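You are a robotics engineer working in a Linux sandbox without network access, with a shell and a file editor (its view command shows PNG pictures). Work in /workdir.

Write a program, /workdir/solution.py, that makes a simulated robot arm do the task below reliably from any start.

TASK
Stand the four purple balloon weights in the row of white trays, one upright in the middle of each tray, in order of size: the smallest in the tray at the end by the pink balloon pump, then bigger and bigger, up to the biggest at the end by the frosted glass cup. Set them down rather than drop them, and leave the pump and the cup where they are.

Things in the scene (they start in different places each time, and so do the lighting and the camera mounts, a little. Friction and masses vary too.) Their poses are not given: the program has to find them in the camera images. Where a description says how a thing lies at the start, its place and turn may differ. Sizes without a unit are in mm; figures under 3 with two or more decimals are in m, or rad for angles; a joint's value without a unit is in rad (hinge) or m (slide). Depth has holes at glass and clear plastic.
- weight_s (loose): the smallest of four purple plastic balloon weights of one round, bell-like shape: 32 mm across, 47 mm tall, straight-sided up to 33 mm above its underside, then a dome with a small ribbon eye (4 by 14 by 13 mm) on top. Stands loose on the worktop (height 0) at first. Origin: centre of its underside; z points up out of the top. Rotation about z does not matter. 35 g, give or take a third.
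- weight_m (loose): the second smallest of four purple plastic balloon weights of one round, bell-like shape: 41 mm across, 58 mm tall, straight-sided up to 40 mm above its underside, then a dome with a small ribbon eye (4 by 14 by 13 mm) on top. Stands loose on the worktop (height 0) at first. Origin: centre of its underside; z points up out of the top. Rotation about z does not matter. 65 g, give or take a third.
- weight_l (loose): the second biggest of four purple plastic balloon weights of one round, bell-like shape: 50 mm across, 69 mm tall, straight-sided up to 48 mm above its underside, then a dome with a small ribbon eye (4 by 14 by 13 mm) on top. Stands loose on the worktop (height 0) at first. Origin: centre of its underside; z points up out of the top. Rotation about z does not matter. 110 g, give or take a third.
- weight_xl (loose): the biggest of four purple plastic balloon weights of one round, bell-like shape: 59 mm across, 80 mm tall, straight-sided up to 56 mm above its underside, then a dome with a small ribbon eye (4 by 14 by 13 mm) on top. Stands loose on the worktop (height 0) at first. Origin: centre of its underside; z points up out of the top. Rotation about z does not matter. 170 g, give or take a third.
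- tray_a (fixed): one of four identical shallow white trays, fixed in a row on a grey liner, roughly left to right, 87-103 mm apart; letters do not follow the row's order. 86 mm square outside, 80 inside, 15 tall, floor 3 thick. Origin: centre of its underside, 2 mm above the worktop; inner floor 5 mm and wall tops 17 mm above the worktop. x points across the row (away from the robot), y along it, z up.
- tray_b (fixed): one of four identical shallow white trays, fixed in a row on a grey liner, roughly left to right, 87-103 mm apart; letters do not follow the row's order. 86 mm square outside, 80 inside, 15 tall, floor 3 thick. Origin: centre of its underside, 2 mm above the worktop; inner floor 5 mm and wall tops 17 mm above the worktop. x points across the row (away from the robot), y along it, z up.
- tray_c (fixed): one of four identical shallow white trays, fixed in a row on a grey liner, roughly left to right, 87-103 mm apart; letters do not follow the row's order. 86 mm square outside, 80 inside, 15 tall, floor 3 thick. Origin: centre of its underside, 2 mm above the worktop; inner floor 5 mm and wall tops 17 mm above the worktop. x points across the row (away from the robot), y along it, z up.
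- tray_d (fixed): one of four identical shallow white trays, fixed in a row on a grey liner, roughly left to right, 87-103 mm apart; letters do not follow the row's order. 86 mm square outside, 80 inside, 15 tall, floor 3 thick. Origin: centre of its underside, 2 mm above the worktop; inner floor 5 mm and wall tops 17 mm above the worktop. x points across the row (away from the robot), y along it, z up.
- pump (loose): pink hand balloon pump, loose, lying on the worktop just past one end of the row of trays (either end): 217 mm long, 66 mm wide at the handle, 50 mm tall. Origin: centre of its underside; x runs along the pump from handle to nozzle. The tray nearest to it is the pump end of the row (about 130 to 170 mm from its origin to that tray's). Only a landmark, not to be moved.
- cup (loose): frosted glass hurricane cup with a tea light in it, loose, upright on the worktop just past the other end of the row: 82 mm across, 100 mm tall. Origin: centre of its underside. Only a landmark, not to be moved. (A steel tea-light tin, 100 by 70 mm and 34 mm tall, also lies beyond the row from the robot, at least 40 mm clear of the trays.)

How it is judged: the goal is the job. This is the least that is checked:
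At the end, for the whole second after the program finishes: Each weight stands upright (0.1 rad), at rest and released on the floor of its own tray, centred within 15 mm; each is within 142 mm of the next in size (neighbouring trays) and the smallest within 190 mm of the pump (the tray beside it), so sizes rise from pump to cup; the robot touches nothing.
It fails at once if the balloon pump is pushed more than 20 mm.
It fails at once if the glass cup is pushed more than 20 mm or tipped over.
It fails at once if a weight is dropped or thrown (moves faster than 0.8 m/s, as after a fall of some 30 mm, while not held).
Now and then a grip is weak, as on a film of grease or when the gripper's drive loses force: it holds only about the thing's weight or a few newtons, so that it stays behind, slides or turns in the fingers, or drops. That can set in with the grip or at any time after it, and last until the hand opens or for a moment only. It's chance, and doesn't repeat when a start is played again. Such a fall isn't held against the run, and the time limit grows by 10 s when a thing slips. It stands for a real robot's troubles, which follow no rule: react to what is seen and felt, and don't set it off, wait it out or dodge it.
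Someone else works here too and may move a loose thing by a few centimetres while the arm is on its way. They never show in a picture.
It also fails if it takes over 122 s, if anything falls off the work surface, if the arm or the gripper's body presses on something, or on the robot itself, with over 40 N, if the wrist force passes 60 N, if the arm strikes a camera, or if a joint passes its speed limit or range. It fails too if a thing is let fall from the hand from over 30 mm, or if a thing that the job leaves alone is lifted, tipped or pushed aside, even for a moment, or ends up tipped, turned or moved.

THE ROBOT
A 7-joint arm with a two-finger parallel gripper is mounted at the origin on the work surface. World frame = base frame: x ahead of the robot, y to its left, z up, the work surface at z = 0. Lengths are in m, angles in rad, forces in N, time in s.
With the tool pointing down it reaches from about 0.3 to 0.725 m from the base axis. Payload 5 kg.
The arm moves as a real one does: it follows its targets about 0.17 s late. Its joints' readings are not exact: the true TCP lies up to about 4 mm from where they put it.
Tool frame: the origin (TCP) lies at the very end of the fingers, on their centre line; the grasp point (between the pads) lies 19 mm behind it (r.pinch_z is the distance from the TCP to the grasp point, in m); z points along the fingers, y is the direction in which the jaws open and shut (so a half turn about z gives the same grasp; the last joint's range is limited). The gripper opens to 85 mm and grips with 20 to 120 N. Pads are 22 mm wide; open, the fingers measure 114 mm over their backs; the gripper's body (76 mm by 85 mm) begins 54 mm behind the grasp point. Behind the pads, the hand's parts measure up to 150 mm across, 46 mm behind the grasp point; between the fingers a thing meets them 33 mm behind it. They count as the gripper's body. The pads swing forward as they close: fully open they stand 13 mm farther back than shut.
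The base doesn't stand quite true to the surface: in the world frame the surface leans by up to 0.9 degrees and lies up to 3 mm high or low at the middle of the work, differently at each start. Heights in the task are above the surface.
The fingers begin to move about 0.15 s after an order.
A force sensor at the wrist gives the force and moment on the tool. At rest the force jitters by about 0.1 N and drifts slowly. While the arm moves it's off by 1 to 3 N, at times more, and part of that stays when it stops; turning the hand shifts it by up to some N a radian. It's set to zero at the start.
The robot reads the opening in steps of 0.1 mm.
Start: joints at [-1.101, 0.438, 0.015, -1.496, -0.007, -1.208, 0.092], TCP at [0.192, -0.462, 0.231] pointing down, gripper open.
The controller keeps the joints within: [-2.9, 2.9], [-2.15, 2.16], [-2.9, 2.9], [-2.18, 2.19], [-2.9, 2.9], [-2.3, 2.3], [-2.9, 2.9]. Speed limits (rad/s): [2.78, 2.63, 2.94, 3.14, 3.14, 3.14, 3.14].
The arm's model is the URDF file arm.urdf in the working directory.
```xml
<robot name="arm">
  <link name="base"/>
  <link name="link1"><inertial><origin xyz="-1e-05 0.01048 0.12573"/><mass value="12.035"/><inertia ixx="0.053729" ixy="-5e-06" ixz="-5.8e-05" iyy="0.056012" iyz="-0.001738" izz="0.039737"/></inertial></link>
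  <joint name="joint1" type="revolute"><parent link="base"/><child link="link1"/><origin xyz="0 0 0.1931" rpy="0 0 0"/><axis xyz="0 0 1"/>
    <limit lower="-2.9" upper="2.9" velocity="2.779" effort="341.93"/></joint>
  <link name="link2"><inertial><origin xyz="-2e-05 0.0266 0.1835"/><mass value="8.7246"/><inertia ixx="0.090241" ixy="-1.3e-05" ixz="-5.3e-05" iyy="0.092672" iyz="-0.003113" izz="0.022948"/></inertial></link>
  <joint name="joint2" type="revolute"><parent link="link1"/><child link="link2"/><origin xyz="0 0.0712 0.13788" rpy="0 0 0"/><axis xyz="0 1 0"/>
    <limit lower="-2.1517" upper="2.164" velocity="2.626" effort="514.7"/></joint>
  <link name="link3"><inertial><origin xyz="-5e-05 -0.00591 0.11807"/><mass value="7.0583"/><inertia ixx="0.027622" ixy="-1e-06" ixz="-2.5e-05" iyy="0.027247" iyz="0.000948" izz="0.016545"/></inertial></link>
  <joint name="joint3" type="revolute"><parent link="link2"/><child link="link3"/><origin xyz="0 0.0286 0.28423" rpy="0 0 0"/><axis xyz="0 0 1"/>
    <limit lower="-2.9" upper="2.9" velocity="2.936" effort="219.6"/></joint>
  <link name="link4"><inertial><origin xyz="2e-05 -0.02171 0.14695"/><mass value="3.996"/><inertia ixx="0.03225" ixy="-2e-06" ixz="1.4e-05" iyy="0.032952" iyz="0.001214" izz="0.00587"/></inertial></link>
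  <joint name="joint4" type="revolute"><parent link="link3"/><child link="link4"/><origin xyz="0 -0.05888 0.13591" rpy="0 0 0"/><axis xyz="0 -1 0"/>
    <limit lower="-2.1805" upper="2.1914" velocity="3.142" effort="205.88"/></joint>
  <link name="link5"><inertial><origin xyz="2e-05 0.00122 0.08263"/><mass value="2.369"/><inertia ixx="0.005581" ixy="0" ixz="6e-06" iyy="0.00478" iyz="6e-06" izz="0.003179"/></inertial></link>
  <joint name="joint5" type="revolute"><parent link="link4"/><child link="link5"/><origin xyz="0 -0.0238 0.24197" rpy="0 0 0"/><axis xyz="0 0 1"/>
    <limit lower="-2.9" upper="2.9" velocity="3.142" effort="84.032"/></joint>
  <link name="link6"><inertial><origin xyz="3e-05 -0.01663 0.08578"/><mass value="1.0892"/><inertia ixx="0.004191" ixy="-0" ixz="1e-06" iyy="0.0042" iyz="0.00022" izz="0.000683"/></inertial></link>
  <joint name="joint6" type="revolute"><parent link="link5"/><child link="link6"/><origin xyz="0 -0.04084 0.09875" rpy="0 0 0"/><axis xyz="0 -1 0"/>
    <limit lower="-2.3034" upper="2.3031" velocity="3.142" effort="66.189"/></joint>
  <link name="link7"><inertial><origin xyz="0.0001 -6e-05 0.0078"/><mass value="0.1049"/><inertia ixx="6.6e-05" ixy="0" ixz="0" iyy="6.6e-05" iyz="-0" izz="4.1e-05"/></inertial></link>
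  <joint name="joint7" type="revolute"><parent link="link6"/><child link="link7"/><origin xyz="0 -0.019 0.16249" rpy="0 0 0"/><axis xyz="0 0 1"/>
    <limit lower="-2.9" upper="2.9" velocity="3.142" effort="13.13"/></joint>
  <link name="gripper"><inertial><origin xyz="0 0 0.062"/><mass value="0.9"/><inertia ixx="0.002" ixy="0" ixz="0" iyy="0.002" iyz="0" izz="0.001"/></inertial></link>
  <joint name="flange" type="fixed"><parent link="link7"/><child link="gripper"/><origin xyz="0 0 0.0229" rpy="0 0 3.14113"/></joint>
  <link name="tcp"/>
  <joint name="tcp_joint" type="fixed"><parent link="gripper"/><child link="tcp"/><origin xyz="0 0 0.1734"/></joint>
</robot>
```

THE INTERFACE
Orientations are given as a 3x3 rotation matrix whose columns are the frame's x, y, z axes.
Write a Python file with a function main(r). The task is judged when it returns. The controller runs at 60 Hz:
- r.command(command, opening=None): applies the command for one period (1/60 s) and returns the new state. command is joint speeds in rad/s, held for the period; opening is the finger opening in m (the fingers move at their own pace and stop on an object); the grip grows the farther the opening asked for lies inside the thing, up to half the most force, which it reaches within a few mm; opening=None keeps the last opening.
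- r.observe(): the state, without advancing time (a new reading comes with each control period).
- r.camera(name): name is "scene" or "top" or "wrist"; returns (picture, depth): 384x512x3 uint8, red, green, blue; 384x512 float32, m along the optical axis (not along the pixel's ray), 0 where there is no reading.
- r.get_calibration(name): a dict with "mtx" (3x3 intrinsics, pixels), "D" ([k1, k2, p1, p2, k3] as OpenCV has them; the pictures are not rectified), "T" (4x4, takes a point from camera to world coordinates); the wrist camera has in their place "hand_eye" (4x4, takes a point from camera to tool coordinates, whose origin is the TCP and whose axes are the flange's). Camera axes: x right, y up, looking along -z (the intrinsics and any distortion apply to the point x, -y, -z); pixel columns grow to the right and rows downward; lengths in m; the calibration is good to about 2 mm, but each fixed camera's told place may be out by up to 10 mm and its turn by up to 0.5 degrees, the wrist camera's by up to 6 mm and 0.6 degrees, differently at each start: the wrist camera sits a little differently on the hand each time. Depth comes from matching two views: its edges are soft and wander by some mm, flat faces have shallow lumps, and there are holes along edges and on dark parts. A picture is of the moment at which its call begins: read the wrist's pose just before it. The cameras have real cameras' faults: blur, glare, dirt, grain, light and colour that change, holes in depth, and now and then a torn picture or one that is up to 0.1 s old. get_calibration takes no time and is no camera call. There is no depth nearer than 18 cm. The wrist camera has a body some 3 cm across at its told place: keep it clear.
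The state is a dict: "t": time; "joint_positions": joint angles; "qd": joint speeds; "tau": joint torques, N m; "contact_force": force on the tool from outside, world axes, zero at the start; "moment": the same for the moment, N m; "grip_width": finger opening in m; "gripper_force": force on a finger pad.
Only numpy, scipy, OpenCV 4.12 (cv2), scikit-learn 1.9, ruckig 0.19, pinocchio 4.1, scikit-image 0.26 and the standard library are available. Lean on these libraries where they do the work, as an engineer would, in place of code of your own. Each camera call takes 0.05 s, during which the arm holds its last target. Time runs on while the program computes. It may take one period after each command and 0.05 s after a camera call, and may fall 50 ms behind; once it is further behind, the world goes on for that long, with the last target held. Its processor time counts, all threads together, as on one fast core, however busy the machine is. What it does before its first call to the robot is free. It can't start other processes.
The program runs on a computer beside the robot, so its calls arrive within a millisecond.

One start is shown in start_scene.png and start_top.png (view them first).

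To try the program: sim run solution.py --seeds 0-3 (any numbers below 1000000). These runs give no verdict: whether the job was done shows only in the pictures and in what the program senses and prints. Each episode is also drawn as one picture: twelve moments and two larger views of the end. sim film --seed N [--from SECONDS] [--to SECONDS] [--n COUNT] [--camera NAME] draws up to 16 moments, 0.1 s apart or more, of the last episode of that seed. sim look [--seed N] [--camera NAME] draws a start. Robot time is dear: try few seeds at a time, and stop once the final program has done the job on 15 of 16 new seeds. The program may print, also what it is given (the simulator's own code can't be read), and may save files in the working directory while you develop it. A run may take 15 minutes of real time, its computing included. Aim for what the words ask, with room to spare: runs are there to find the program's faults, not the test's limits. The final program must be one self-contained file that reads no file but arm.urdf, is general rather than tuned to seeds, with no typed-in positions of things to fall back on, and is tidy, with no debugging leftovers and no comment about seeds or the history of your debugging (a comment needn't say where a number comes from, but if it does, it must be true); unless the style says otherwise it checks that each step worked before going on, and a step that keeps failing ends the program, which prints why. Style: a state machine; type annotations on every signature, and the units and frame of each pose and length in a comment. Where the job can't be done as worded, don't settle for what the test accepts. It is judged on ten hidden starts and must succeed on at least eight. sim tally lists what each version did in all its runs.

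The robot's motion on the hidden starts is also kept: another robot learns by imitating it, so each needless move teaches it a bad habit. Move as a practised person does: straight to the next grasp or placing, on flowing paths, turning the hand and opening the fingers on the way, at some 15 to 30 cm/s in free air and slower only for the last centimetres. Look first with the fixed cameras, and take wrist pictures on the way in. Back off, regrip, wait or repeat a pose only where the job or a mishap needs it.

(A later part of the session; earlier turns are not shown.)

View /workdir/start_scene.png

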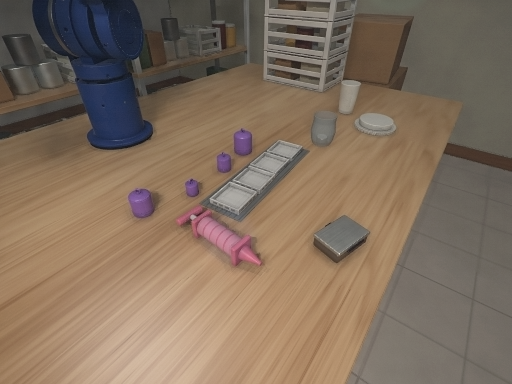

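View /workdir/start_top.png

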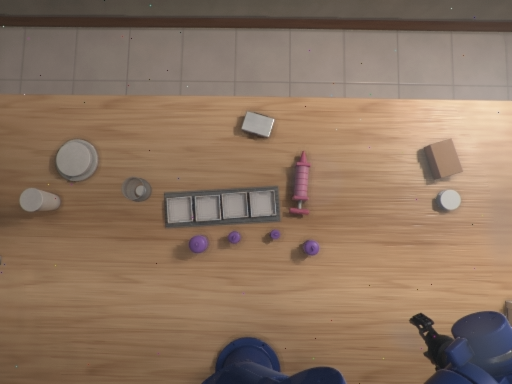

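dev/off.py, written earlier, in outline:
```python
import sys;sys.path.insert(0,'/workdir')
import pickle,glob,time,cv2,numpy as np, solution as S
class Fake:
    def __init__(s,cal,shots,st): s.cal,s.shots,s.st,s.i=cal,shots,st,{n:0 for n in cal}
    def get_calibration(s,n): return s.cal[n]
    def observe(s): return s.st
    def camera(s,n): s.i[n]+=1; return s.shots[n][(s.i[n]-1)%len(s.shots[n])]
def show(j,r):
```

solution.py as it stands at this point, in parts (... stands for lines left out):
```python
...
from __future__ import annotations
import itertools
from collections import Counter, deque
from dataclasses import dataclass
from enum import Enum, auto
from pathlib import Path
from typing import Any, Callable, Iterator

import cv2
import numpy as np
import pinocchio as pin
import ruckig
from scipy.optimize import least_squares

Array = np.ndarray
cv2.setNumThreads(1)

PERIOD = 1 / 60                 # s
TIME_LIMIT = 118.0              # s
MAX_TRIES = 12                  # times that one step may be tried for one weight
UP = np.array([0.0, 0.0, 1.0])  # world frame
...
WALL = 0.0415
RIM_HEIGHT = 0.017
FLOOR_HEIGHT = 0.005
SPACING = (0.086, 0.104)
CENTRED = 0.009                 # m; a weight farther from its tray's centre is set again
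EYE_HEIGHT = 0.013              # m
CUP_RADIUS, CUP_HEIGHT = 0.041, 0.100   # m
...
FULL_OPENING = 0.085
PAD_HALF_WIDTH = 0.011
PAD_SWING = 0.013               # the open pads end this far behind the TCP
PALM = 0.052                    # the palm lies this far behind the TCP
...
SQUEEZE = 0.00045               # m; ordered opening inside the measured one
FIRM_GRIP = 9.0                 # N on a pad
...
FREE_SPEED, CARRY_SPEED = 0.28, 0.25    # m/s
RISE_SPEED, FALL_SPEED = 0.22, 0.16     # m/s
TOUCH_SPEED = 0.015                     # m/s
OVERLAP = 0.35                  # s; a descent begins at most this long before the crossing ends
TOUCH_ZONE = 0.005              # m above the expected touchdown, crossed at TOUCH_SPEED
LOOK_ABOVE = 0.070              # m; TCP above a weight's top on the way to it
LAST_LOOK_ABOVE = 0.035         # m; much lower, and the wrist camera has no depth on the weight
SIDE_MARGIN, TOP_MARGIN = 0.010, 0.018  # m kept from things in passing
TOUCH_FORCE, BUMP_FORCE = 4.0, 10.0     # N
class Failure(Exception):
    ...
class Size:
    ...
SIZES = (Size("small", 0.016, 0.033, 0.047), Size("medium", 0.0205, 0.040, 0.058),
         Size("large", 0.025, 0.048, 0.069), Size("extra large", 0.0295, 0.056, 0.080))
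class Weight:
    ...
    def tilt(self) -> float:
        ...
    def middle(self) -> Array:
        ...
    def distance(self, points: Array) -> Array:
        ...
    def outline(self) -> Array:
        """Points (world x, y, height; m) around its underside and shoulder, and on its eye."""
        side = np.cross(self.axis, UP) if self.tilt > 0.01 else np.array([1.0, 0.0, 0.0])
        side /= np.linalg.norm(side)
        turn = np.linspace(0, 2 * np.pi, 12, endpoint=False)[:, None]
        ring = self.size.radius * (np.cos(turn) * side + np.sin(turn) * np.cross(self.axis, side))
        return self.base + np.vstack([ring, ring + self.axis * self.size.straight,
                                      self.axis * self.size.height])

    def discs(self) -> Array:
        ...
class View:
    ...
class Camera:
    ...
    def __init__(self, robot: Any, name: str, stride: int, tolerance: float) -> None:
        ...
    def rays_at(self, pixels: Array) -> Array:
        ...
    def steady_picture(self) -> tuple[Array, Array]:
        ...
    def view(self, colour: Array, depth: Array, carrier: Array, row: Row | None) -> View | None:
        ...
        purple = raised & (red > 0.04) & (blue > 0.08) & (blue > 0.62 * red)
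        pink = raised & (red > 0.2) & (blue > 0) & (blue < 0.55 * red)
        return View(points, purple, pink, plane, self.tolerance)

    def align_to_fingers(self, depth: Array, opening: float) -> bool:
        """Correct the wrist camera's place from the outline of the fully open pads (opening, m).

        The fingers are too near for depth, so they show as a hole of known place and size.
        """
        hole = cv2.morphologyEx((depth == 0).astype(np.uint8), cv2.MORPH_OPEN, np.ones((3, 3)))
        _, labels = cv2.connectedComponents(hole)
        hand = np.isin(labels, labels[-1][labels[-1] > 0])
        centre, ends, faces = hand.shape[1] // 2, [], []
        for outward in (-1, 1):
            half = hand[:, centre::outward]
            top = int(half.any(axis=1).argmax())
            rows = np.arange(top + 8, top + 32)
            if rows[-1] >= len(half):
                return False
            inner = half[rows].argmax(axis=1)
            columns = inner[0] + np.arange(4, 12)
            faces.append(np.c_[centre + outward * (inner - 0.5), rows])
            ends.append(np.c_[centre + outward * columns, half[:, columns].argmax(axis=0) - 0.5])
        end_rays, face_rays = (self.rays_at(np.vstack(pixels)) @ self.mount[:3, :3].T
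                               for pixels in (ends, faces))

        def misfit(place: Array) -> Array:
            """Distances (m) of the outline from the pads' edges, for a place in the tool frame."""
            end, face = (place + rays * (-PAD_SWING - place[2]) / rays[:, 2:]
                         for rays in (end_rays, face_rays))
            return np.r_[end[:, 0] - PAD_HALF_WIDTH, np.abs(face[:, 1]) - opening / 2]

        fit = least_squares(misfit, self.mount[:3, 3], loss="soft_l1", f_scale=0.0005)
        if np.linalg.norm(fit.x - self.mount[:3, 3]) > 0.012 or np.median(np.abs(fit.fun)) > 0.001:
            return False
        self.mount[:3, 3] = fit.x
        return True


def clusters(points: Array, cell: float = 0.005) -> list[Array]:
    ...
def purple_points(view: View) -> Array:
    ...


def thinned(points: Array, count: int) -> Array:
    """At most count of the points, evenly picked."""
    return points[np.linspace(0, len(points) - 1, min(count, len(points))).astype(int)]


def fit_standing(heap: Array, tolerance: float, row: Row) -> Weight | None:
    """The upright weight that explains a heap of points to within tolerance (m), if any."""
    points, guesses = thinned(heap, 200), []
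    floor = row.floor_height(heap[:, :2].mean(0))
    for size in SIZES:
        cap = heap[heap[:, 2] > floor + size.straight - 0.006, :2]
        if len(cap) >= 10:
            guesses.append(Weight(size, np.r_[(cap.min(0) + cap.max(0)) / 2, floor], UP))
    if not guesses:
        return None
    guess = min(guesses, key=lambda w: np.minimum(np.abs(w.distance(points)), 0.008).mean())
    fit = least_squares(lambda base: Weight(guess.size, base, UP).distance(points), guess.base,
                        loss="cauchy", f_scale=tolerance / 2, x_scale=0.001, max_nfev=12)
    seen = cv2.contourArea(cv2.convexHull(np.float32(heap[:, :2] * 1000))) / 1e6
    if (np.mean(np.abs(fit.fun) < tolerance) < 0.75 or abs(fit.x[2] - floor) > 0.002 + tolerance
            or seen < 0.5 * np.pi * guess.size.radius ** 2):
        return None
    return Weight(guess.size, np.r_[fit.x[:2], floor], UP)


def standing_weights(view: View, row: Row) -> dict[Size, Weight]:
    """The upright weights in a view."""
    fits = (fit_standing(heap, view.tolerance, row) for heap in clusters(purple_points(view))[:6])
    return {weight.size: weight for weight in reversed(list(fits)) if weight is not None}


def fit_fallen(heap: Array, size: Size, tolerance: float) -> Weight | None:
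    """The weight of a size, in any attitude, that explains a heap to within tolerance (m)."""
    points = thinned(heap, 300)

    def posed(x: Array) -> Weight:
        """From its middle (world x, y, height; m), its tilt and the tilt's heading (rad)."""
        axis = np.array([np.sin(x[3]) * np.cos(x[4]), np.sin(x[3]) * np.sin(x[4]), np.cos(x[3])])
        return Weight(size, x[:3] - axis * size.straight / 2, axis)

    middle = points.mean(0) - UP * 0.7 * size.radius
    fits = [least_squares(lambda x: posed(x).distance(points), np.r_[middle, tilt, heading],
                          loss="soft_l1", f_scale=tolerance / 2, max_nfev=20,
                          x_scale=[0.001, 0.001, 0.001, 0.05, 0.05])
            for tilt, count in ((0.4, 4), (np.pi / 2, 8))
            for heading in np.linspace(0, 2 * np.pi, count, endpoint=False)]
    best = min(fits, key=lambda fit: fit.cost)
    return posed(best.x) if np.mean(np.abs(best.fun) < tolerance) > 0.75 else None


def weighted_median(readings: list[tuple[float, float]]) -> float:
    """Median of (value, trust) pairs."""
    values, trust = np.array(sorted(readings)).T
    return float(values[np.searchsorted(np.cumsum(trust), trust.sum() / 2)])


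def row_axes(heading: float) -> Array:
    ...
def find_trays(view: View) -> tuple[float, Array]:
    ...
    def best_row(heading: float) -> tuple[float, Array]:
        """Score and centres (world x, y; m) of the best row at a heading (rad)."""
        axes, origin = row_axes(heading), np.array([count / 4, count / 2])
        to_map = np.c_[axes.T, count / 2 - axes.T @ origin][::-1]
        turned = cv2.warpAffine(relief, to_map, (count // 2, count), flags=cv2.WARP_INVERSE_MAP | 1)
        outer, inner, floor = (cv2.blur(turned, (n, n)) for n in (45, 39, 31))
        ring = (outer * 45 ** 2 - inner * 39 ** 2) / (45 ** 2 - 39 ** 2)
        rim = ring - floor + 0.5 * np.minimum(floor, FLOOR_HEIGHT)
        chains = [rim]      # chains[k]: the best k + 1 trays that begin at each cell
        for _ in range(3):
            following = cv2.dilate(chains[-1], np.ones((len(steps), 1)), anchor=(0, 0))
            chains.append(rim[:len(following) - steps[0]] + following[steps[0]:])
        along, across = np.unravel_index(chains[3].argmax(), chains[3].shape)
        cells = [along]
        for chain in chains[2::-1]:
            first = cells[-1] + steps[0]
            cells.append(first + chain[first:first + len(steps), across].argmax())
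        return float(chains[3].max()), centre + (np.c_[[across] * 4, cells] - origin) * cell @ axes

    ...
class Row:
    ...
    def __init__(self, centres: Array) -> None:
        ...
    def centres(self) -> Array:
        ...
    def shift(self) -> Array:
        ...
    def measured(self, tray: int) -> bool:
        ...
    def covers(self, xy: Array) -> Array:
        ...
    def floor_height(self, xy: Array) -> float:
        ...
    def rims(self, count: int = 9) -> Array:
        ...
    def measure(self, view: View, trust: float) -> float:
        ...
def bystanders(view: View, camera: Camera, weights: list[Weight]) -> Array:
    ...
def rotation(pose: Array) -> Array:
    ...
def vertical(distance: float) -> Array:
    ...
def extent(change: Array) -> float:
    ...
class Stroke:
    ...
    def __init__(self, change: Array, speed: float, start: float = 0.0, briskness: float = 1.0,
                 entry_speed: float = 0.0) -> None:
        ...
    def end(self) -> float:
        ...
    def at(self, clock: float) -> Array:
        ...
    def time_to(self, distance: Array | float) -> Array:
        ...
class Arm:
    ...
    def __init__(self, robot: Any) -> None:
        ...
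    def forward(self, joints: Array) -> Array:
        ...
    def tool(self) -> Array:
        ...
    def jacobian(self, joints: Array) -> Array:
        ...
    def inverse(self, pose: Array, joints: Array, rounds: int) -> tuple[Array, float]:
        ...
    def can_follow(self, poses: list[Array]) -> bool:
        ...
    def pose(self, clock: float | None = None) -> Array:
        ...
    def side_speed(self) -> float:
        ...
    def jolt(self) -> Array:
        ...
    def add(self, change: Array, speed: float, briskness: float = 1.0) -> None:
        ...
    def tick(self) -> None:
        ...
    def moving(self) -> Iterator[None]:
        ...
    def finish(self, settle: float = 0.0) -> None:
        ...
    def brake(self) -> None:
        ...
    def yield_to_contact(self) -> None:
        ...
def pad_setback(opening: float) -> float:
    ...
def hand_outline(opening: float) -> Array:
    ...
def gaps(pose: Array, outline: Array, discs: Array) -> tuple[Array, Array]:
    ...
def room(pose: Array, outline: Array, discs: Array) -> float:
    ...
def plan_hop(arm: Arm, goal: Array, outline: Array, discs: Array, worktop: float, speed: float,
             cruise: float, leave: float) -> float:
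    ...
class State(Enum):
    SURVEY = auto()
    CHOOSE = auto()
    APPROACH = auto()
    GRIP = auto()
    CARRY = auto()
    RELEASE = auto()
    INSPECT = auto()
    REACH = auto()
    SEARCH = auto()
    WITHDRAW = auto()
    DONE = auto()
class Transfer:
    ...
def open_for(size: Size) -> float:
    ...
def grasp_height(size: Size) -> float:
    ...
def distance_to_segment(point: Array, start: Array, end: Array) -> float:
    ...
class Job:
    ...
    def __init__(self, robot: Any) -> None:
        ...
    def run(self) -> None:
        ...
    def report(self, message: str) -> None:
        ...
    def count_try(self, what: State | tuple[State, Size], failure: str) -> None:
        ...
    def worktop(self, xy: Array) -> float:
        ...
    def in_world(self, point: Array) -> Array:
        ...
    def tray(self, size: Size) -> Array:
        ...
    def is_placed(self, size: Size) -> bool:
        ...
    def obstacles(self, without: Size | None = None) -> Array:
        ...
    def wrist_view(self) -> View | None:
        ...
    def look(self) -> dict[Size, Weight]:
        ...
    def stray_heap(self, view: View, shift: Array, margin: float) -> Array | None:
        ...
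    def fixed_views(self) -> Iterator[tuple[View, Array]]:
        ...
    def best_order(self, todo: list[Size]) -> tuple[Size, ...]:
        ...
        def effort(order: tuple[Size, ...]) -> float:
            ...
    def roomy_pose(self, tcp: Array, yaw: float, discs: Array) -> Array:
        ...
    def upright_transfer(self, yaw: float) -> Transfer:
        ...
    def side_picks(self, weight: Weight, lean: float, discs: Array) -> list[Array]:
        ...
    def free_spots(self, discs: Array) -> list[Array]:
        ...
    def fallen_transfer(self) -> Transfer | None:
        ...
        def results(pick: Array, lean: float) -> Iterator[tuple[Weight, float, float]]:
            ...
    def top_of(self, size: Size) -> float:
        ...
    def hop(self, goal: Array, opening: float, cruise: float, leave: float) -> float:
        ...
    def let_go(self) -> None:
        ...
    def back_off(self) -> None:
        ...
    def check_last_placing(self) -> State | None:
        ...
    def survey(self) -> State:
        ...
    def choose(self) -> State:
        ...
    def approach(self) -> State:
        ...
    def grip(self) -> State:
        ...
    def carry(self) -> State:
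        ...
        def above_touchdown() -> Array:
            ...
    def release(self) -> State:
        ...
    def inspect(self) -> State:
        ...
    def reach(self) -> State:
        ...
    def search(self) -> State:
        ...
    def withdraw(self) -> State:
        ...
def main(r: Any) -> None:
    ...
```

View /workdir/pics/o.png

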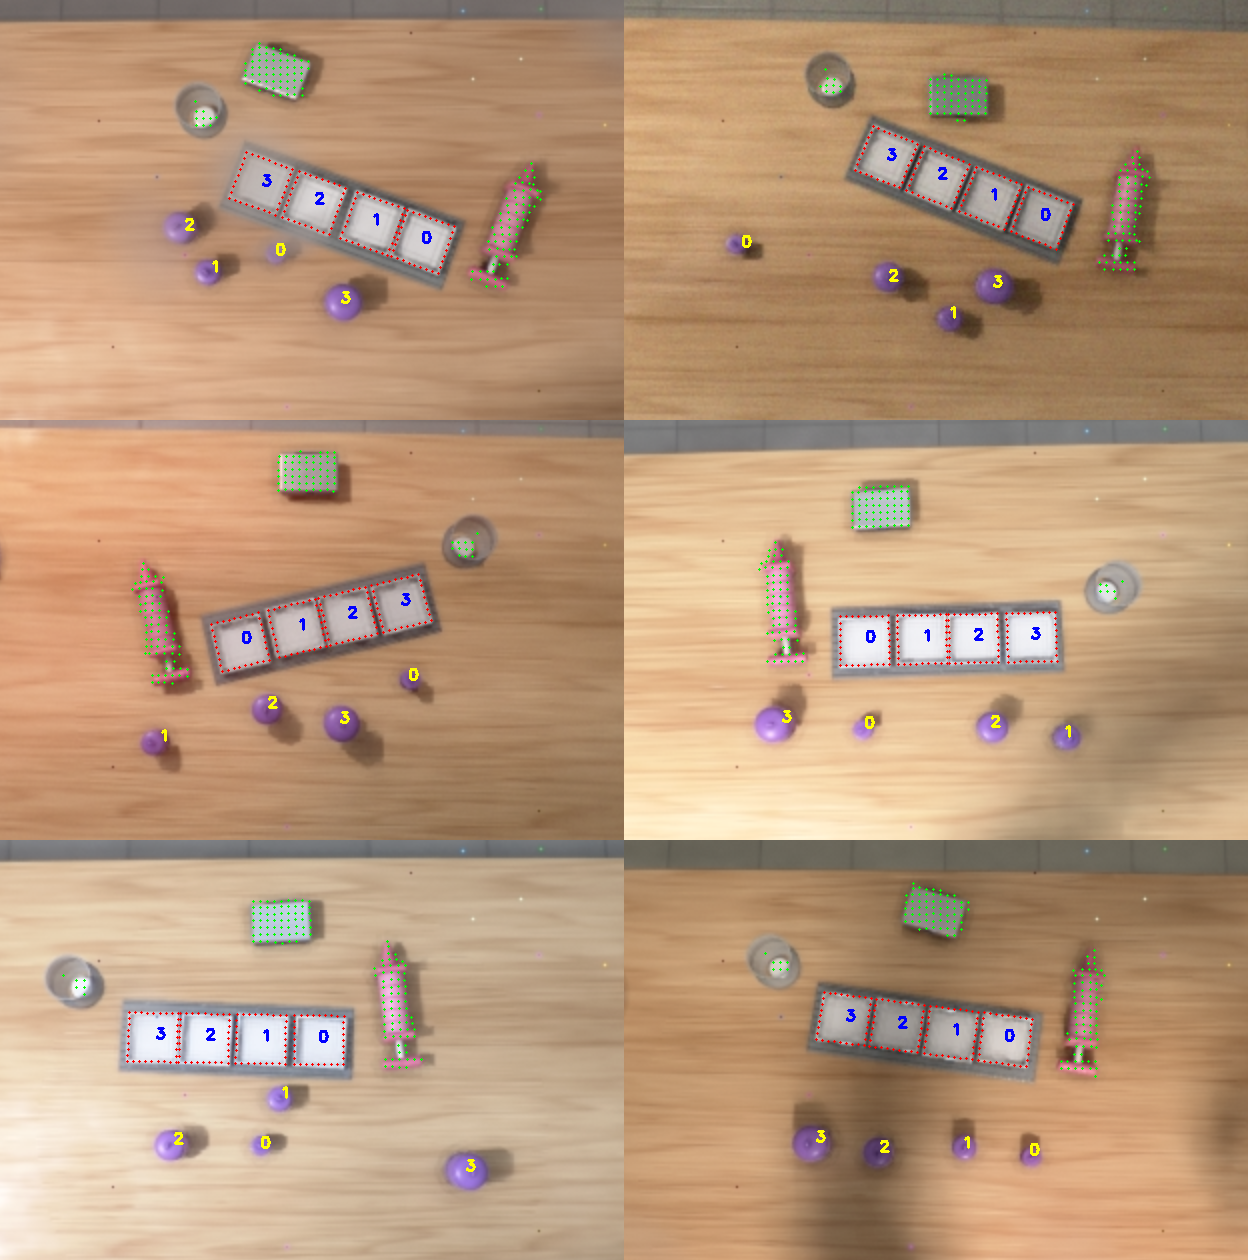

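```bash
cd /workdir; cat > dev/cal.py <<'E'
import sys;sys.path.insert(0,'/workdir')
import numpy as np, solution as S
np.set_printoptions(precision=1,suppress=True,linewidth=170)
def main(r):
    j=S.Job(r);j.survey();a=j.arm
    print('he',(j.wrist.mount[:3,3]-j.wrist.calibration['hand_eye'][:3,3])*1e3)
    size=S.SIZES[1];out=[]
    for yaw in (-np.pi/2,np.pi/2):
        p=j.in_world(j.weights[size].base)+[0,0,.12];a.add(np.r_[p,yaw,0]-a.pose(),.3);a.finish(.4)
        v=j.wrist.view(*r.camera('wrist'),a.tool(),j.row);out.append(S.standing_weights(v,j.row)[size].base[:2]);j.planes.append((v.plane,p[:2]))
    d=(out[0]-out[1])/2*1e3;print('bias in tool x,y',-d[1].round(1),-d[0].round(1))
    spot=j.free_spots(j.obstacles())[0];a.opening=0.
    a.add(np.r_[spot[:2],.11,1.2,0]-a.pose(),.3);a.finish(.4)
    v=j.wrist.view(*r.camera('wrist'),a.tool(),j.row);z=v.plane@np.r_[spot[:2],1]
    a.add(S.vertical(z+.008-a.pose()[2]),.2);a.finish(.2);a.add(S.vertical(-.02),.008)
    for _ in a.moving():
        if a.jolt()[2]>3: break
    print('seen %.1f touched %.1f start-plane %.1f'%(z*1e3,a.tool()[2,3]*1e3,j.planes[0][0]@np.r_[spot[:2],1]*1e3));a.yield_to_contact();a.add(S.vertical(.01),.1);a.finish()
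E
sim run dev/cal.py --seeds 0-4 | grep -v drawn
cat > dev/off2.py <<'E'
import sys;sys.path.insert(0,'/workdir/dev')
from off import *
import cProfile,pstats
for f in sorted(glob.glob('data/probe*'))[:3]:
    d=pickle.load(open(f,'rb'));N=['top','scene','wrist']
    r=Fake({n:d[n+'_cal'] for n in N},{n:d[n] for n in N},d['s']);j=S.Job(r);j.survey()
    for c in (j.scene,j.top):
      v=c.view(*c.steady_picture(),np.eye(4),None)
      for h in S.clusters(S.purple_points(v)):
        w=min(j.weights.values(),key=lambda w:np.linalg.norm(w.base[:2]-h[:,:2].mean(0)))
        fit=S.least_squares(lambda b:S.Weight(w.size,b,S.UP).distance(h),np.r_[h[:,:2].mean(0),0],loss='cauchy',f_scale=.002,x_scale=.001)
        print(c.name,len(h),w.size.name,(fit.x-w.base)*1e3,np.percentile(fit.fun,[5,25,50,75,90])*1e3,S.fit_standing(h,c.tolerance,j.row) is not None, '%.2f'%(cv2.contourArea(cv2.convexHull(np.float32(h[:,:2])))/np.pi/w.size.radius**2))
d=pickle.load(open(sorted(glob.glob('data/exp*'))[0],'rb'))
r=Fake(d[0],{n:[(p['im'],p['dp']) for p in d[2] if p['n']==n and p['tag']=='start'] for n in N},d[2][0]['s']);j=S.Job(r);j.survey()
pr=cProfile.Profile()
for p in d[2]:
    if p['n']=='wrist' and p['tag']!='start':
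        r.shots['wrist']=[(p['im'],p['dp'])];j.arm.state=p['s'];pr.runcall(j.look)
pstats.Stats(pr).sort_stats('cumtime').print_stats(14)
E
OMP_NUM_THREADS=1 OPENBLAS_NUM_THREADS=1 python3 dev/off2.py | cut -c1-150
```

```text
seed 0: ran (12.46 s, 0.16 s of it while the program computed)
  peaks (forces smoothed over 0.04 s; joint_speed as a share of its limit): {'wrist_N': 41.98, 'joint_speed': 0.43}
  printed:
    he [ 4.7 -2.4  0.1]
    bias in tool x,y 2.2 -0.6
    seen 7.0 touched 5.2 start-plane 9.3
seed 1: ran (11.72 s, 0.17 s of it while the program computed)
  peaks (forces smoothed over 0.04 s; joint_speed as a share of its limit): {'wrist_N': 48.39, 'joint_speed': 0.43}
  printed:
    he [ 4.   3.5 -1. ]
    bias in tool x,y 2.1 -0.7
    seen 6.0 touched 4.0 start-plane 8.8
seed 2: ran (12.43 s, 0.33 s of it while the program computed)
  peaks (forces smoothed over 0.04 s; joint_speed as a share of its limit): {'wrist_N': 33.3, 'joint_speed': 0.43}; upsets: ['weight_s was moved 19 mm at 7.6 s']
  printed:
    he [ 5.7 -1.3 -1.9]
    bias in tool x,y 1.7 0.7
    seen 3.9 touched 4.5 start-plane 4.6
seed 3: ran (13.7 s, 0.13 s of it while the program computed)
  peaks (forces smoothed over 0.04 s; joint_speed as a share of its limit): {'wrist_N': 39.36, 'joint_speed': 0.43}; upsets: ['weight_s was moved 25 mm at 2.0 s']
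  printed:
    he [ 0.9 -0.7  0.6]
    bias in tool x,y 1.9 -0.2
    seen -2.3 touched -3.8 start-plane -2.0
seed 4: ran (11.75 s, 0.08 s of it while the program computed)
  peaks (forces smoothed over 0.04 s; joint_speed as a share of its limit): {'wrist_N': 44.01, 'joint_speed': 0.43}
  printed:
    he [ 0.2 -0.5 -5.9]
    bias in tool x,y 1.2 -0.4
    seen 8.1 touched 7.5 start-plane 8.3
5 run
scene 554 extra large [-6.1 -7.4  0.4] [-1.8 -0.7  0.   0.7  1.4] False 0.64
scene 266 large [-10.4  -5.    0.3] [-2.1 -0.9  0.1  0.8  1.6] True 0.65
scene 160 medium [-12.2  -6.    0.8] [-1.7 -0.8 -0.   0.9  1.6] False 0.57
scene 117 small [-8.7 -8.1 -0.5] [-1.4 -0.7 -0.1  0.6  1.3] True 0.60
top 197 extra large [-0.2 -0.1  1.1] [-3.9 -1.9 -0.3  1.3  2.4] True 0.68
top 142 large [ 0.1 -0.1 -0.1] [-2.9 -1.4  0.   1.9  3.2] True 0.67
top 90 medium [-0.1 -0.3  1.7] [-3.4 -1.4 -0.   1.1  2.4] True 0.60
top 49 small [-0.   0.2  0. ] [-2.3 -1.   0.5  1.4  2.3] True 0.51
scene 630 extra large [-13.2   3.2   0.5] [-1.5 -0.6  0.   0.5  1.1] False 0.66
scene 305 large [-7.3  0.5  0.4] [-1.9 -0.8 -0.   0.7  1.3] False 0.65
scene 186 medium [-12.5   2.8   0.3] [-1.8 -0.6 -0.   0.5  1.3] True 0.77
scene 45 small [-16.2   0.2   1.2] [-1.8 -0.7  0.   0.5  1.2] False 0.43
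top 194 extra large [0.1 0.2 0.2] [-3.5 -1.5 -0.1  1.4  2.7] True 0.73
top 131 large [-0.4  0.3  0.8] [-4.4 -1.5  0.   1.4  3.5] True 0.64
top 91 medium [ 0.6 -0.1 -0.8] [-4.3 -1.5  0.1  1.5  2.4] True 0.65
top 61 small [ 0.4 -0.2 -1.2] [-2.6 -1.   0.   1.3  2.7] True 0.69
scene 485 extra large [-3.3  5.8  0.4] [-1.7 -0.7 -0.1  0.7  1.4] False 0.61
scene 270 large [-5.7  6.4  0.4] [-1.9 -0.8 -0.   0.7  1.5] False 0.61
scene 170 small [-3.1  7.2 -0.2] [-1.8 -0.6 -0.1  0.5  0.7] True 0.70
scene 101 medium [-6.6  7.6  0.5] [-2.  -0.9 -0.   0.8  1.6] False 0.58
top 194 extra large [-0.   0.   0.2] [-3.1 -1.5 -0.1  1.2  2.7] True 0.70
top 124 large [-0.2  0.4  1.1] [-3.3 -1.7 -0.   1.6  2.9] True 0.61
top 91 medium [ 0.2  0.2 -0.2] [-3.  -1.2 -0.2  1.5  3.1] True 0.67
top 60 small [0.2 0.2 1.3] [-3.  -1.5 -0.2  1.   2.1] True 0.69
         255810 function calls (255301 primitive calls) in 1.612 seconds

   Ordered by: cumulative time
   List reduced from 285 to 14 due to restriction <14>

   ncalls  tottime  percall  cumtime  percall filename:lineno(function)
       21    0.000    0.000    1.612    0.077 /workdir/solution.py:806(look)
       21    0.001    0.000    1.065    0.051 /workdir/solution.py:277(standing_weights)
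       91    0.001    0.000    1.019    0.011 /workdir/solution.py:279(<genexpr>)
       70    0.018    0.000    1.018    0.015 /workdir/solution.py:257(fit_standing)
       21    0.002    0.000    0.546    0.026 /workdir/solution.py:796(wrist_view)
       21    0.049    0.002    0.333    0.016 /workdir/solution.py:389(measure)
```

```bash
cd /workdir; cat > dev/patch2.py <<'E'
s=open('solution.py').read()
def rep(a,b):
    global s
    assert s.count(a)==1,(s.count(a),a); s=s.replace(a,b)
rep("(inner - 0.5)","(inner + 0.5)");rep("argmax(axis=0) - 0.5]","argmax(axis=0) + 0.5]")
rep("so they show as a hole of known place and size.","so they show as a hole of known place and size,\n        a pixel wider all round than they are.")
i=s.index("def fit_standing");j=s.index("def standing_weights")
s=s[:i]+'''def fit_shape(posed: Callable[[Array], Weight], guess: Array, points: Array,
              tolerance: float) -> tuple[Weight, Array]:
    """Fit a weight's pose parameters to points; returns it and the points' distances (m)."""
    fit, *_ = leastsq(lambda x: np.arcsinh(2 * posed(x).distance(points) / tolerance), guess,
                      ftol=1e-3, epsfcn=1e-8, maxfev=20 * len(guess), full_output=True)
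    return posed(fit), np.abs(posed(fit).distance(points))


def fit_standing(heap: Array, tolerance: float, row: Row) -> Weight | None:
    """The upright weight that explains a heap of points to within tolerance (m), if any."""
    floor = row.floor_height(heap[:, :2].mean(0))
    crown = np.percentile(heap[:, 2], 80) - floor
    size = next((s for s in SIZES if crown < s.height - EYE_HEIGHT + 0.004), SIZES[-1])
    cap = heap[heap[:, 2] > floor + size.straight - 0.006, :2]
    seen = cv2.contourArea(cv2.convexHull(np.float32(heap[:, :2])))
    if len(cap) < 10 or seen < 0.55 * np.pi * (size.radius - tolerance) ** 2:
        return None
    guess = np.r_[(cap.min(0) + cap.max(0)) / 2, floor]
    weight, misfit = fit_shape(lambda x: Weight(size, guess + x - 1, UP), np.ones(3),
                               thinned(heap, 250), tolerance)
    if np.mean(misfit < tolerance) < 0.75 or abs(weight.base[2] - floor) > 0.002 + tolerance:
        return None
    return Weight(size, np.r_[weight.base[:2], floor], UP)


'''+s[j:]
i=s.index("    fits = [least_squares(lambda x: posed");j=s.index("def weighted_median")
s=s[:i]+'''    fits = [fit_shape(posed, np.r_[middle, tilt, heading], points, tolerance)
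            for tilt, count in ((0.4, 4), (np.pi / 2, 8))
            for heading in np.linspace(1, 1 + 2 * np.pi, count, endpoint=False)]
    weight, misfit = min(fits, key=lambda fit: np.minimum(fit[1], 3 * tolerance).mean())
    return weight if np.mean(misfit < tolerance) > 0.75 else None


'''+s[j:]
rep("import least_squares","import least_squares, leastsq")
# keep the fit's parameters plain: scipy's step is relative, so fit the crown rather than the base
rep('''    guess = np.r_[(cap.min(0) + cap.max(0)) / 2, floor]
    weight, misfit = fit_shape(lambda x: Weight(size, guess + x - 1, UP), np.ones(3),
''','''    guess = np.r_[(cap.min(0) + cap.max(0)) / 2, floor]
    weight, misfit = fit_shape(lambda base: Weight(size, base, UP), guess,
''')
rep('''    fit, *_ = leastsq(lambda x: np.arcsinh(2 * posed(x).distance(points) / tolerance), guess,
                      ftol=1e-3, epsfcn=1e-8, maxfev=20 * len(guess), full_output=True)
    return posed(fit), np.abs(posed(fit).distance(points))
''','''    # The solver's trial steps scale with its variables, so these are kept near 1.
    fit, *_ = leastsq(lambda x: np.arcsinh(2 * posed(guess + x - 1).distance(points) / tolerance),
                      np.ones(len(guess)), ftol=1e-3, maxfev=20 * len(guess), full_output=True)
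    weight = posed(guess + fit - 1)
    return weight, np.abs(weight.distance(points))
''')
rep("np.linspace(1, 1 + 2 * np.pi,","np.linspace(0, 2 * np.pi,")
rep('''        return float(chains[3].max()), centre + (np.c_[[across] * 4, cells] - origin) * cell @ axes
''','''        first = max(across - 2, 0)      # each tray may sit a little out of line
        columns = first + rim[cells, first:across + 3].argmax(1)
        return float(chains[3].max()), centre + (np.c_[columns, cells] - origin) * cell @ axes
''')
open('solution.py','w').write(s)
E
python3 dev/patch2.py
cat > dev/run.py <<'E'
import sys;sys.path.insert(0,'/workdir')
import numpy as np, pickle, time, traceback, solution as S
class Rec:
    def __init__(s,r): s.r=r;s.log=[];s.pics=[];s.job=None;s.state=''
    def __getattr__(s,n): return getattr(s.r,n)
    def command(s,c,o=None):
        st=s.r.command(c,o);s.log.append((st,o,s.state,s.job.arm.pose() if s.job else None));return st
    def camera(s,n):
        st=s.r.observe();p=s.r.camera(n);s.pics.append((n,st,p[0],p[1],s.state));return p
def run(r,J=S.Job):
    R=Rec(r);j=J(R);R.job=j;seq=[]
    for n in [x.name.lower() for x in S.State if x.name!='DONE']:
        def w(f=getattr(j,n),n=n):
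            R.state=n;seq.append('%s@%.1f'%(n[:4],j.arm.state['t']));return f()
        setattr(j,n,w)
    name='/workdir/data/run_%d.pkl'%(time.time_ns()//1000%10**10);print(name)
    try: j.run()
    except S.Failure as f: print('STOPPED',f)
    except Exception: traceback.print_exc(file=sys.stdout)
    finally:
        print(' '.join(seq))
        pickle.dump(dict(log=R.log,pics=R.pics,cal={n:c.calibration for n,c in (('top',j.top),('scene',j.scene),('wrist',j.wrist))}),open(name,'wb'))
def main(r): run(r)
E
export OMP_NUM_THREADS=1 OPENBLAS_NUM_THREADS=1; python3 dev/off.py | sed 's/array//g' | cut -c1-230
```

```text
State.CHOOSE 0.13 0.65
 he [ 4.2 -2.3  1.6] plane [ 0.1 11.4  7.3] z mid 7.308612222617483
  top 23.4 [600.5 598.5 596.5 600.5 -13.9  74.1 178.1 274.1] [('s', ([538.4,  24.3])), ('m', ([510.8, 133.5])), ('l', ([582.4, 178.3])), ('e', ([456.1, -85.9]))]
  scene 35.1 [590.5 590.5 588.5 590.5 -19.9  70.1 174.1 268.1] [('s', ([529.6,  16.2])), ('m', ([498.6, 127.7])), ('l', ([572.1, 173.3])), ('e', ([449.9, -93. ]))]
State.CHOOSE 0.12 0.61
 he [ 5.6 -1.4 -1. ] plane [ 3.4 11.7 -1. ] z mid 0.6403277600216803
  top 21.5 [644.5 640.4 642.4 644.3   6.7 100.7 198.7 294.7] [('m', ([431.1, -61. ])), ('l', ([493.5,  43. ])), ('e', ([ 485.3, -136.1]))]
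  scene 34.0 [626.9 623.6 624.4 627.1   7.8 103.8 199.8 295.8] [('s', ([531.5, 299. ])), ('m', ([419. , -58.4])), ('l', ([485.9,  43.7])), ('e', ([ 472.1, -132.8]))]
State.CHOOSE 0.11 0.59
 he [ 0.6 -0.8  2.2] plane [ 17.1   1.8 -10.4] z mid -1.858889543377002
  top 19.9 [ 570.8  574.4  572.1  569.8  -45.  -147.  -235.  -329. ] [('s', ([ 508.2, -182.5])), ('m', ([393.9, 241. ])), ('l', ([454.8,  57.7])), ('e', ([432.3, -66.5]))]
  scene 33.3 [ 566.8  572.5  568.1  567.8  -32.9 -131.  -220.9 -314.9] [('m', ([387.5, 248.7])), ('s', ([ 505.2, -175.1])), ('l', ([449.2,  64.2])), ('e', ([428.9, -60.6]))]
State.CHOOSE 0.08 0.48
 he [3.5 3.4 0.9] plane [-11.5   3.3  11.8] z mid 6.0819097064515555
  top 21.9 [ 584.4  588.   587.7  585.4   99.9    1.9  -84.1 -184.1] [('s', ([438.7, 107. ])), ('m', ([ 416.9, -232.1])), ('l', ([ 436.7, -108. ])), ('e', ([451.2, 247.1]))]
  scene 36.9 [ 592.3  594.   593.7  591.3   87.9  -10.1  -98.1 -196.1] [('s', ([445.9,  90. ])), ('e', ([458.6, 234.2])), ('m', ([ 427. , -249.5])), ('l', ([ 446. , -125.1]))]
State.CHOOSE 0.09 0.54
 he [-2.8 -2.1 -3.1] plane [-0.9 10.7  1.8] z mid 1.334404628963564
  top 21.1 [613.3 615.9 612.4 614.8 -24.7  73.3 171.3 257.3] [('s', ([435.1,  54.7])), ('m', ([518.4,  18.7])), ('l', ([443.5, 201.9])), ('e', ([ 390. , -288.7]))]
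  scene 36.1 [610.1 610.9 609.8 608.7 -23.8  74.2 168.2 256.2] [('s', ([438. ,  47.1])), ('m', ([515.3,  16.5])), ('l', ([441.3, 195.9])), ('e', ([ 394.3, -291.7]))]
State.CHOOSE 0.09 0.56
 he [ 0.5 -0.6 -5.3] plane [-10.   -2.2  11. ] z mid 5.956756538507367
  top 22.9 [638.7 635.5 640.4 641.2 -58.5  33.5 127.5 219.5] [('s', ([ 431. , -177.9])), ('m', ([442.4, -65.4])), ('l', ([434.7,  77.4])), ('e', ([449.7, 187.3]))]
  scene 36.7 [636.9 632.1 635.3 634.5 -55.1  38.9 132.9 224.9] [('s', ([ 429.3, -179.9])), ('m', ([442.8, -67.7])), ('l', ([431. ,  75.4])), ('e', ([444.1, 186.3]))]
State.CHOOSE 0.13 0.56
 he [1.2 1.  0.8] plane [ 6.9 13.1 -0.5] z mid 2.93604016916922
  top 20.9 [ 658.3  660.1  655.8  659.6   -0.2  -98.2 -194.2 -286.2] [('s', ([499.2, -31.1])), ('m', ([ 408.7, -110. ])), ('l', ([433.3, 108.4])), ('e', ([548.1,  40.5]))]
  scene 33.4 [ 657.2  658.1  651.   656.     8.9  -89.1 -185.  -275.1] [('s', ([495.6, -25.7])), ('m', ([ 404.5, -104.9])), ('l', ([433.6, 113.5])), ('e', ([547.7,  46. ]))]
to 16ms [ 357.1 -235.1  188. ] zt -1.6 [('m', ([ 410.2, -109.3]))]
to 34ms [452.3 -92.7 157.8] zt 0.9 [('s', ([502. , -28.8])), ('m', ([ 409.7, -109.4]))]
hover 38ms [498.3 -30.7 141. ] zt 2.2 [('s', ([501.3, -28.7])), ('m', ([ 410.3, -109. ])), ('l', ([437.3, 109.2])), ('e', ([552.1,  42.5]))]
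to 36ms [450.6 -75.  140.5] zt 1.1 [('s', ([502. , -28.8])), ('m', ([ 409.9, -109.2]))]
to 32ms [ 422.  -101.7  140.4] zt 0.6 [('s', ([500. , -30.6])), ('m', ([ 408.3, -111. ]))]
hover 27ms [ 409.6 -113.1  140.4] zt 0.2 [('m', ([ 410.2, -109.2]))]
to 38ms [421.    3.7 141. ] zt 1.7 [('s', ([502.2, -28.6])), ('m', ([ 410.4, -109.4])), ('l', ([437.5, 109.5])), ('e', ([552.1,  42.7]))]
to 38ms [432.1  75.5 142.9] zt 2.7 [('s', ([502.2, -28.4])), ('l', ([437.4, 109.8])), ('e', ([552.4,  42.5]))]
hover 40ms [435.1 105.7 140.5] zt 3.1 [('s', ([501.8, -28.5])), ('l', ([437.2, 109.8])), ('e', ([552.1,  43.1]))]
to 41ms [494.5  69.4 140.4] zt 3.3 [('s', ([502.7, -28.2])), ('l', ([437.4, 109.5])), ('e', ([552.1,  43. ]))]
to 40ms [530.4  47.9 140.8] zt 3.4 [('s', ([501.6, -27.9])), ('l', ([437.6, 109.5])), ('e', ([551.8,  42.7]))]
hover 41ms [545.7  38.3 140.7] zt 3.5 [('s', ([501. , -27.8])), ('l', ([437.5, 109.4])), ('m', ([ 409.9, -108.6])), ('e', ([551.7,  42.9]))]
down 45ms [548.2  38.7 134.3] zt 0.4 [('s', ([504.4, -28.2])), ('l', ([440.8, 110. ])), ('m', ([ 413.5, -108.2])), ('e', ([554.8,  43.2]))]
down 36ms [547.8  38.9 111.5] zt 3.5 [('s', ([501.9, -28.4])), ('e', ([551.8,  42.5]))]
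down 33ms [549.2  38.9  85.4] zt 3.6 [('s', ([501.8, -28.9]))]
at 26ms [552.4  39.3  40.8] zt 3.7 []
held 24ms [552.4  40.3  41. ] zt 3.6 []
lifted 35ms [552.2  39.8  80.7] zt 3.6 [('s', ([502. , -28.6])), ('l', ([437.6, 109. ]))]
up 38ms [549.6  38.9  79.2] zt 3.6 [('s', ([501.9, -29.3]))]
up 38ms [550.9  38.5 121.1] zt 12.5 [('s', ([500.5, -28.8])), ('e', ([551.5,  42.1]))]
row 41ms [530.4  -0.2 150.5] zt 2.8 [('s', ([501.3, -28.1])), ('m', ([ 410. , -108.8])), ('e', ([552.8,  42.4]))]
(0, 0) 659.2 [661.2 660.9 660.6 660.6 660.5 660.5 660.7 664.  660.5 660.7 660.4 660.4 660.3 660.7 659.6 660.6]
(0, 1) -0.4 [2.3 1.8 2.7 3.  2.5 2.2 2.  2.1 1.9 1.3 0.9 1.  1.2 1.4 1.7 1.9]
(1, 0) 660.5 [662.9 663.2 663.2 661.  663.2 663.1 663.  663.1 662.9 663.2 666.7 663.  662.9 663.  662.9 662.  663.1]
(1, 1) -98.4 [-96.7 -96.2 -96.5 -98.6 -96.6 -95.4 -95.4 -95.2 -95.5 -95.8 -95.9 -95.9 -96.4 -97.1 -97.2 -96.5 -96.5 -96.1 -96. ]
(2, 0) 654.8 [657.  657.5 657.3 654.8 657.7 657.5 657.3 660.8 657.6 657.4 657.4 657.4 656.5 657.1]
(2, 1) -194.4 [-190.9 -190.7 -191.4 -192.6 -189.8 -190.1 -190.3 -190.3 -190.5 -190.9 -190.9 -190.9 -190.7 -190.4]
(3, 0) 659.2 [661.7 662.  661.9 662. ]
(3, 1) -285.4 [-283.2 -282.5 -282.3]
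```

```bash
cd /workdir; cat > dev/patch3.py <<'E'
s=open('solution.py').read()
i=s.index("    size = next((s for s in SIZES if crown");j=s.index("def standing_weights")
s=s[:i]+'''    seen = cv2.contourArea(cv2.convexHull(np.float32(heap[:, :2])))
    for size in sorted(SIZES, key=lambda s: abs(s.height - EYE_HEIGHT - crown))[:2]:
        cap = heap[heap[:, 2] > floor + size.straight - 0.006, :2]
        if len(cap) < 10 or seen < 0.55 * np.pi * (size.radius - tolerance) ** 2:
            continue
        guess = np.r_[(cap.min(0) + cap.max(0)) / 2, floor]
        weight, misfit = fit_shape(lambda base: Weight(size, base, UP), guess,
                                   thinned(heap, 250), tolerance)
        if np.mean(misfit < tolerance) > 0.75 and abs(weight.base[2] - floor) < 0.0045:
            return Weight(size, np.r_[weight.base[:2], floor], UP)
    return None


'''+s[j:]
open('solution.py','w').write(s)
E
python3 dev/patch3.py;export OMP_NUM_THREADS=1 OPENBLAS_NUM_THREADS=1; python3 dev/off.py | sed 's/array//g' | cut -c1-230 | grep top; sim run dev/run.py --seeds 0-2
```

```text
  top 23.4 [600.5 598.5 596.5 600.5 -13.9  74.1 178.1 274.1] [('s', ([538.4,  24.3])), ('m', ([510.8, 133.5])), ('l', ([582.4, 178.3])), ('e', ([456.1, -85.9]))]
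  top 21.5 [644.5 640.4 642.4 644.3   6.7 100.7 198.7 294.7] [('s', ([548. , 298.4])), ('m', ([431.1, -61. ])), ('l', ([493.5,  43. ])), ('e', ([ 485.3, -136.1]))]
  top 19.9 [ 570.8  574.4  572.1  569.8  -45.  -147.  -235.  -329. ] [('s', ([ 508.2, -182.5])), ('m', ([393.9, 241. ])), ('l', ([454.8,  57.7])), ('e', ([432.3, -66.5]))]
  top 21.9 [ 584.4  588.   587.7  585.4   99.9    1.9  -84.1 -184.1] [('s', ([438.7, 107. ])), ('m', ([ 416.9, -232.1])), ('l', ([ 436.7, -108. ])), ('e', ([451.2, 247.1]))]
  top 21.1 [613.3 615.9 612.4 614.8 -24.7  73.3 171.3 257.3] [('s', ([435.1,  54.7])), ('m', ([518.4,  18.7])), ('l', ([443.5, 201.9])), ('e', ([ 390. , -288.7]))]
  top 22.9 [638.7 635.5 640.4 641.2 -58.5  33.5 127.5 219.5] [('s', ([ 431. , -177.9])), ('m', ([442.4, -65.4])), ('l', ([434.7,  77.4])), ('e', ([449.7, 187.3]))]
  top 20.9 [ 658.3  660.1  655.8  659.6   -0.2  -98.2 -194.2 -286.2] [('s', ([499.2, -31.1])), ('m', ([ 408.7, -110. ])), ('l', ([433.3, 108.4])), ('e', ([548.1,  40.5]))]
seed 0: ran (24.02 s, 0.07 s of it while the program computed)
  peaks (forces smoothed over 0.04 s; joint_speed as a share of its limit): {'wrist_N': 27.79, 'joint_speed': 0.3}
  printed:
    /workdir/data/run_9840379139.pkl
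      6.9 s  the small weight stands 4.0 mm from its tray's centre
     12.4 s  the medium weight stands 1.3 mm from its tray's centre
     17.3 s  the extra large weight stands 1.7 mm from its tray's centre
     22.6 s  the large weight stands 1.2 mm from its tray's centre
     22.6 s  all four weights stand in their trays
    surv@0.0 choo@0.0 appr@0.0 grip@3.8 carr@4.1 rele@6.1 choo@6.3 appr@6.3 grip@9.0 carr@9.4 rele@11.6 choo@11.8 appr@11.8 grip@13.8 carr@14.2 rele@16.3 choo@16.5 appr@16.5 grip@18.7 carr@19.0 rele@21.4 choo@21.6 with@21.6
seed 1: ran (30.07 s, 0.27 s of it while the program computed)
  peaks (forces smoothed over 0.04 s; joint_speed as a share of its limit): {'wrist_N': 42.85, 'joint_speed': 0.32}
  printed:
    /workdir/data/run_9840524088.pkl
      2.5 s  the medium weight is not where it was: aiming anew
      7.9 s  the medium weight stands 12.0 mm from its tray's centre
     12.8 s  the small weight stands 1.2 mm from its tray's centre
     18.6 s  the extra large weight stands 2.0 mm from its tray's centre
     23.0 s  the large weight is not seen standing in its tray
     27.4 s  no touchdown felt with the medium weight
     28.6 s  the medium weight stands 2.6 mm from its tray's centre
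     28.6 s  all four weights stand in their trays
    surv@0.0 choo@0.0 appr@0.0 appr@2.8 grip@4.2 carr@4.6 rele@7.0 choo@7.2 appr@7.2 choo@8.2 appr@8.2 grip@9.7 carr@10.3 rele@11.9 choo@12.1 appr@12.1 grip@14.4 carr@14.8 rele@17.6 choo@17.8 appr@17.8 grip@20.0 carr@20.4 rele@22.1 choo@22.3 appr@22.3 insp@23.3 choo@24.2 appr@24.2 grip@25.7 carr@26.1 rele@27.4 choo@27.6 with@27.6
seed 2: ran (27.58 s, 0.17 s of it while the program computed)
  peaks (forces smoothed over 0.04 s; joint_speed as a share of its limit): {'wrist_N': 32.38, 'joint_speed': 0.44}; upsets: ['weight_s was moved 19 mm at 7.5 s']
  printed:
    /workdir/data/run_9840889048.pkl
      6.9 s  the extra large weight stands 0.8 mm from its tray's centre
     13.1 s  the small weight stands 2.0 mm from its tray's centre
     17.9 s  the medium weight stands 0.8 mm from its tray's centre
     22.8 s  the large weight stands 1.1 mm from its tray's centre
     26.1 s  all four weights stand in their trays
    surv@0.0 choo@0.0 appr@0.0 grip@3.3 carr@3.7 rele@6.0 choo@6.2 appr@6.2 grip@8.8 carr@9.2 rele@12.3 choo@12.4 appr@12.4 grip@14.8 carr@15.2 rele@17.1 choo@17.2 appr@17.2 grip@19.6 carr@20.0 rele@21.9 choo@22.1 appr@22.1 insp@24.5 choo@25.9 with@25.9
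seed 0 drawn, picture: /workdir/pics/film_16_0.png
seed 1 drawn, picture: /workdir/pics/film_16_1.png
seed 2 drawn, picture: /workdir/pics/film_16_2.png
3 run
```

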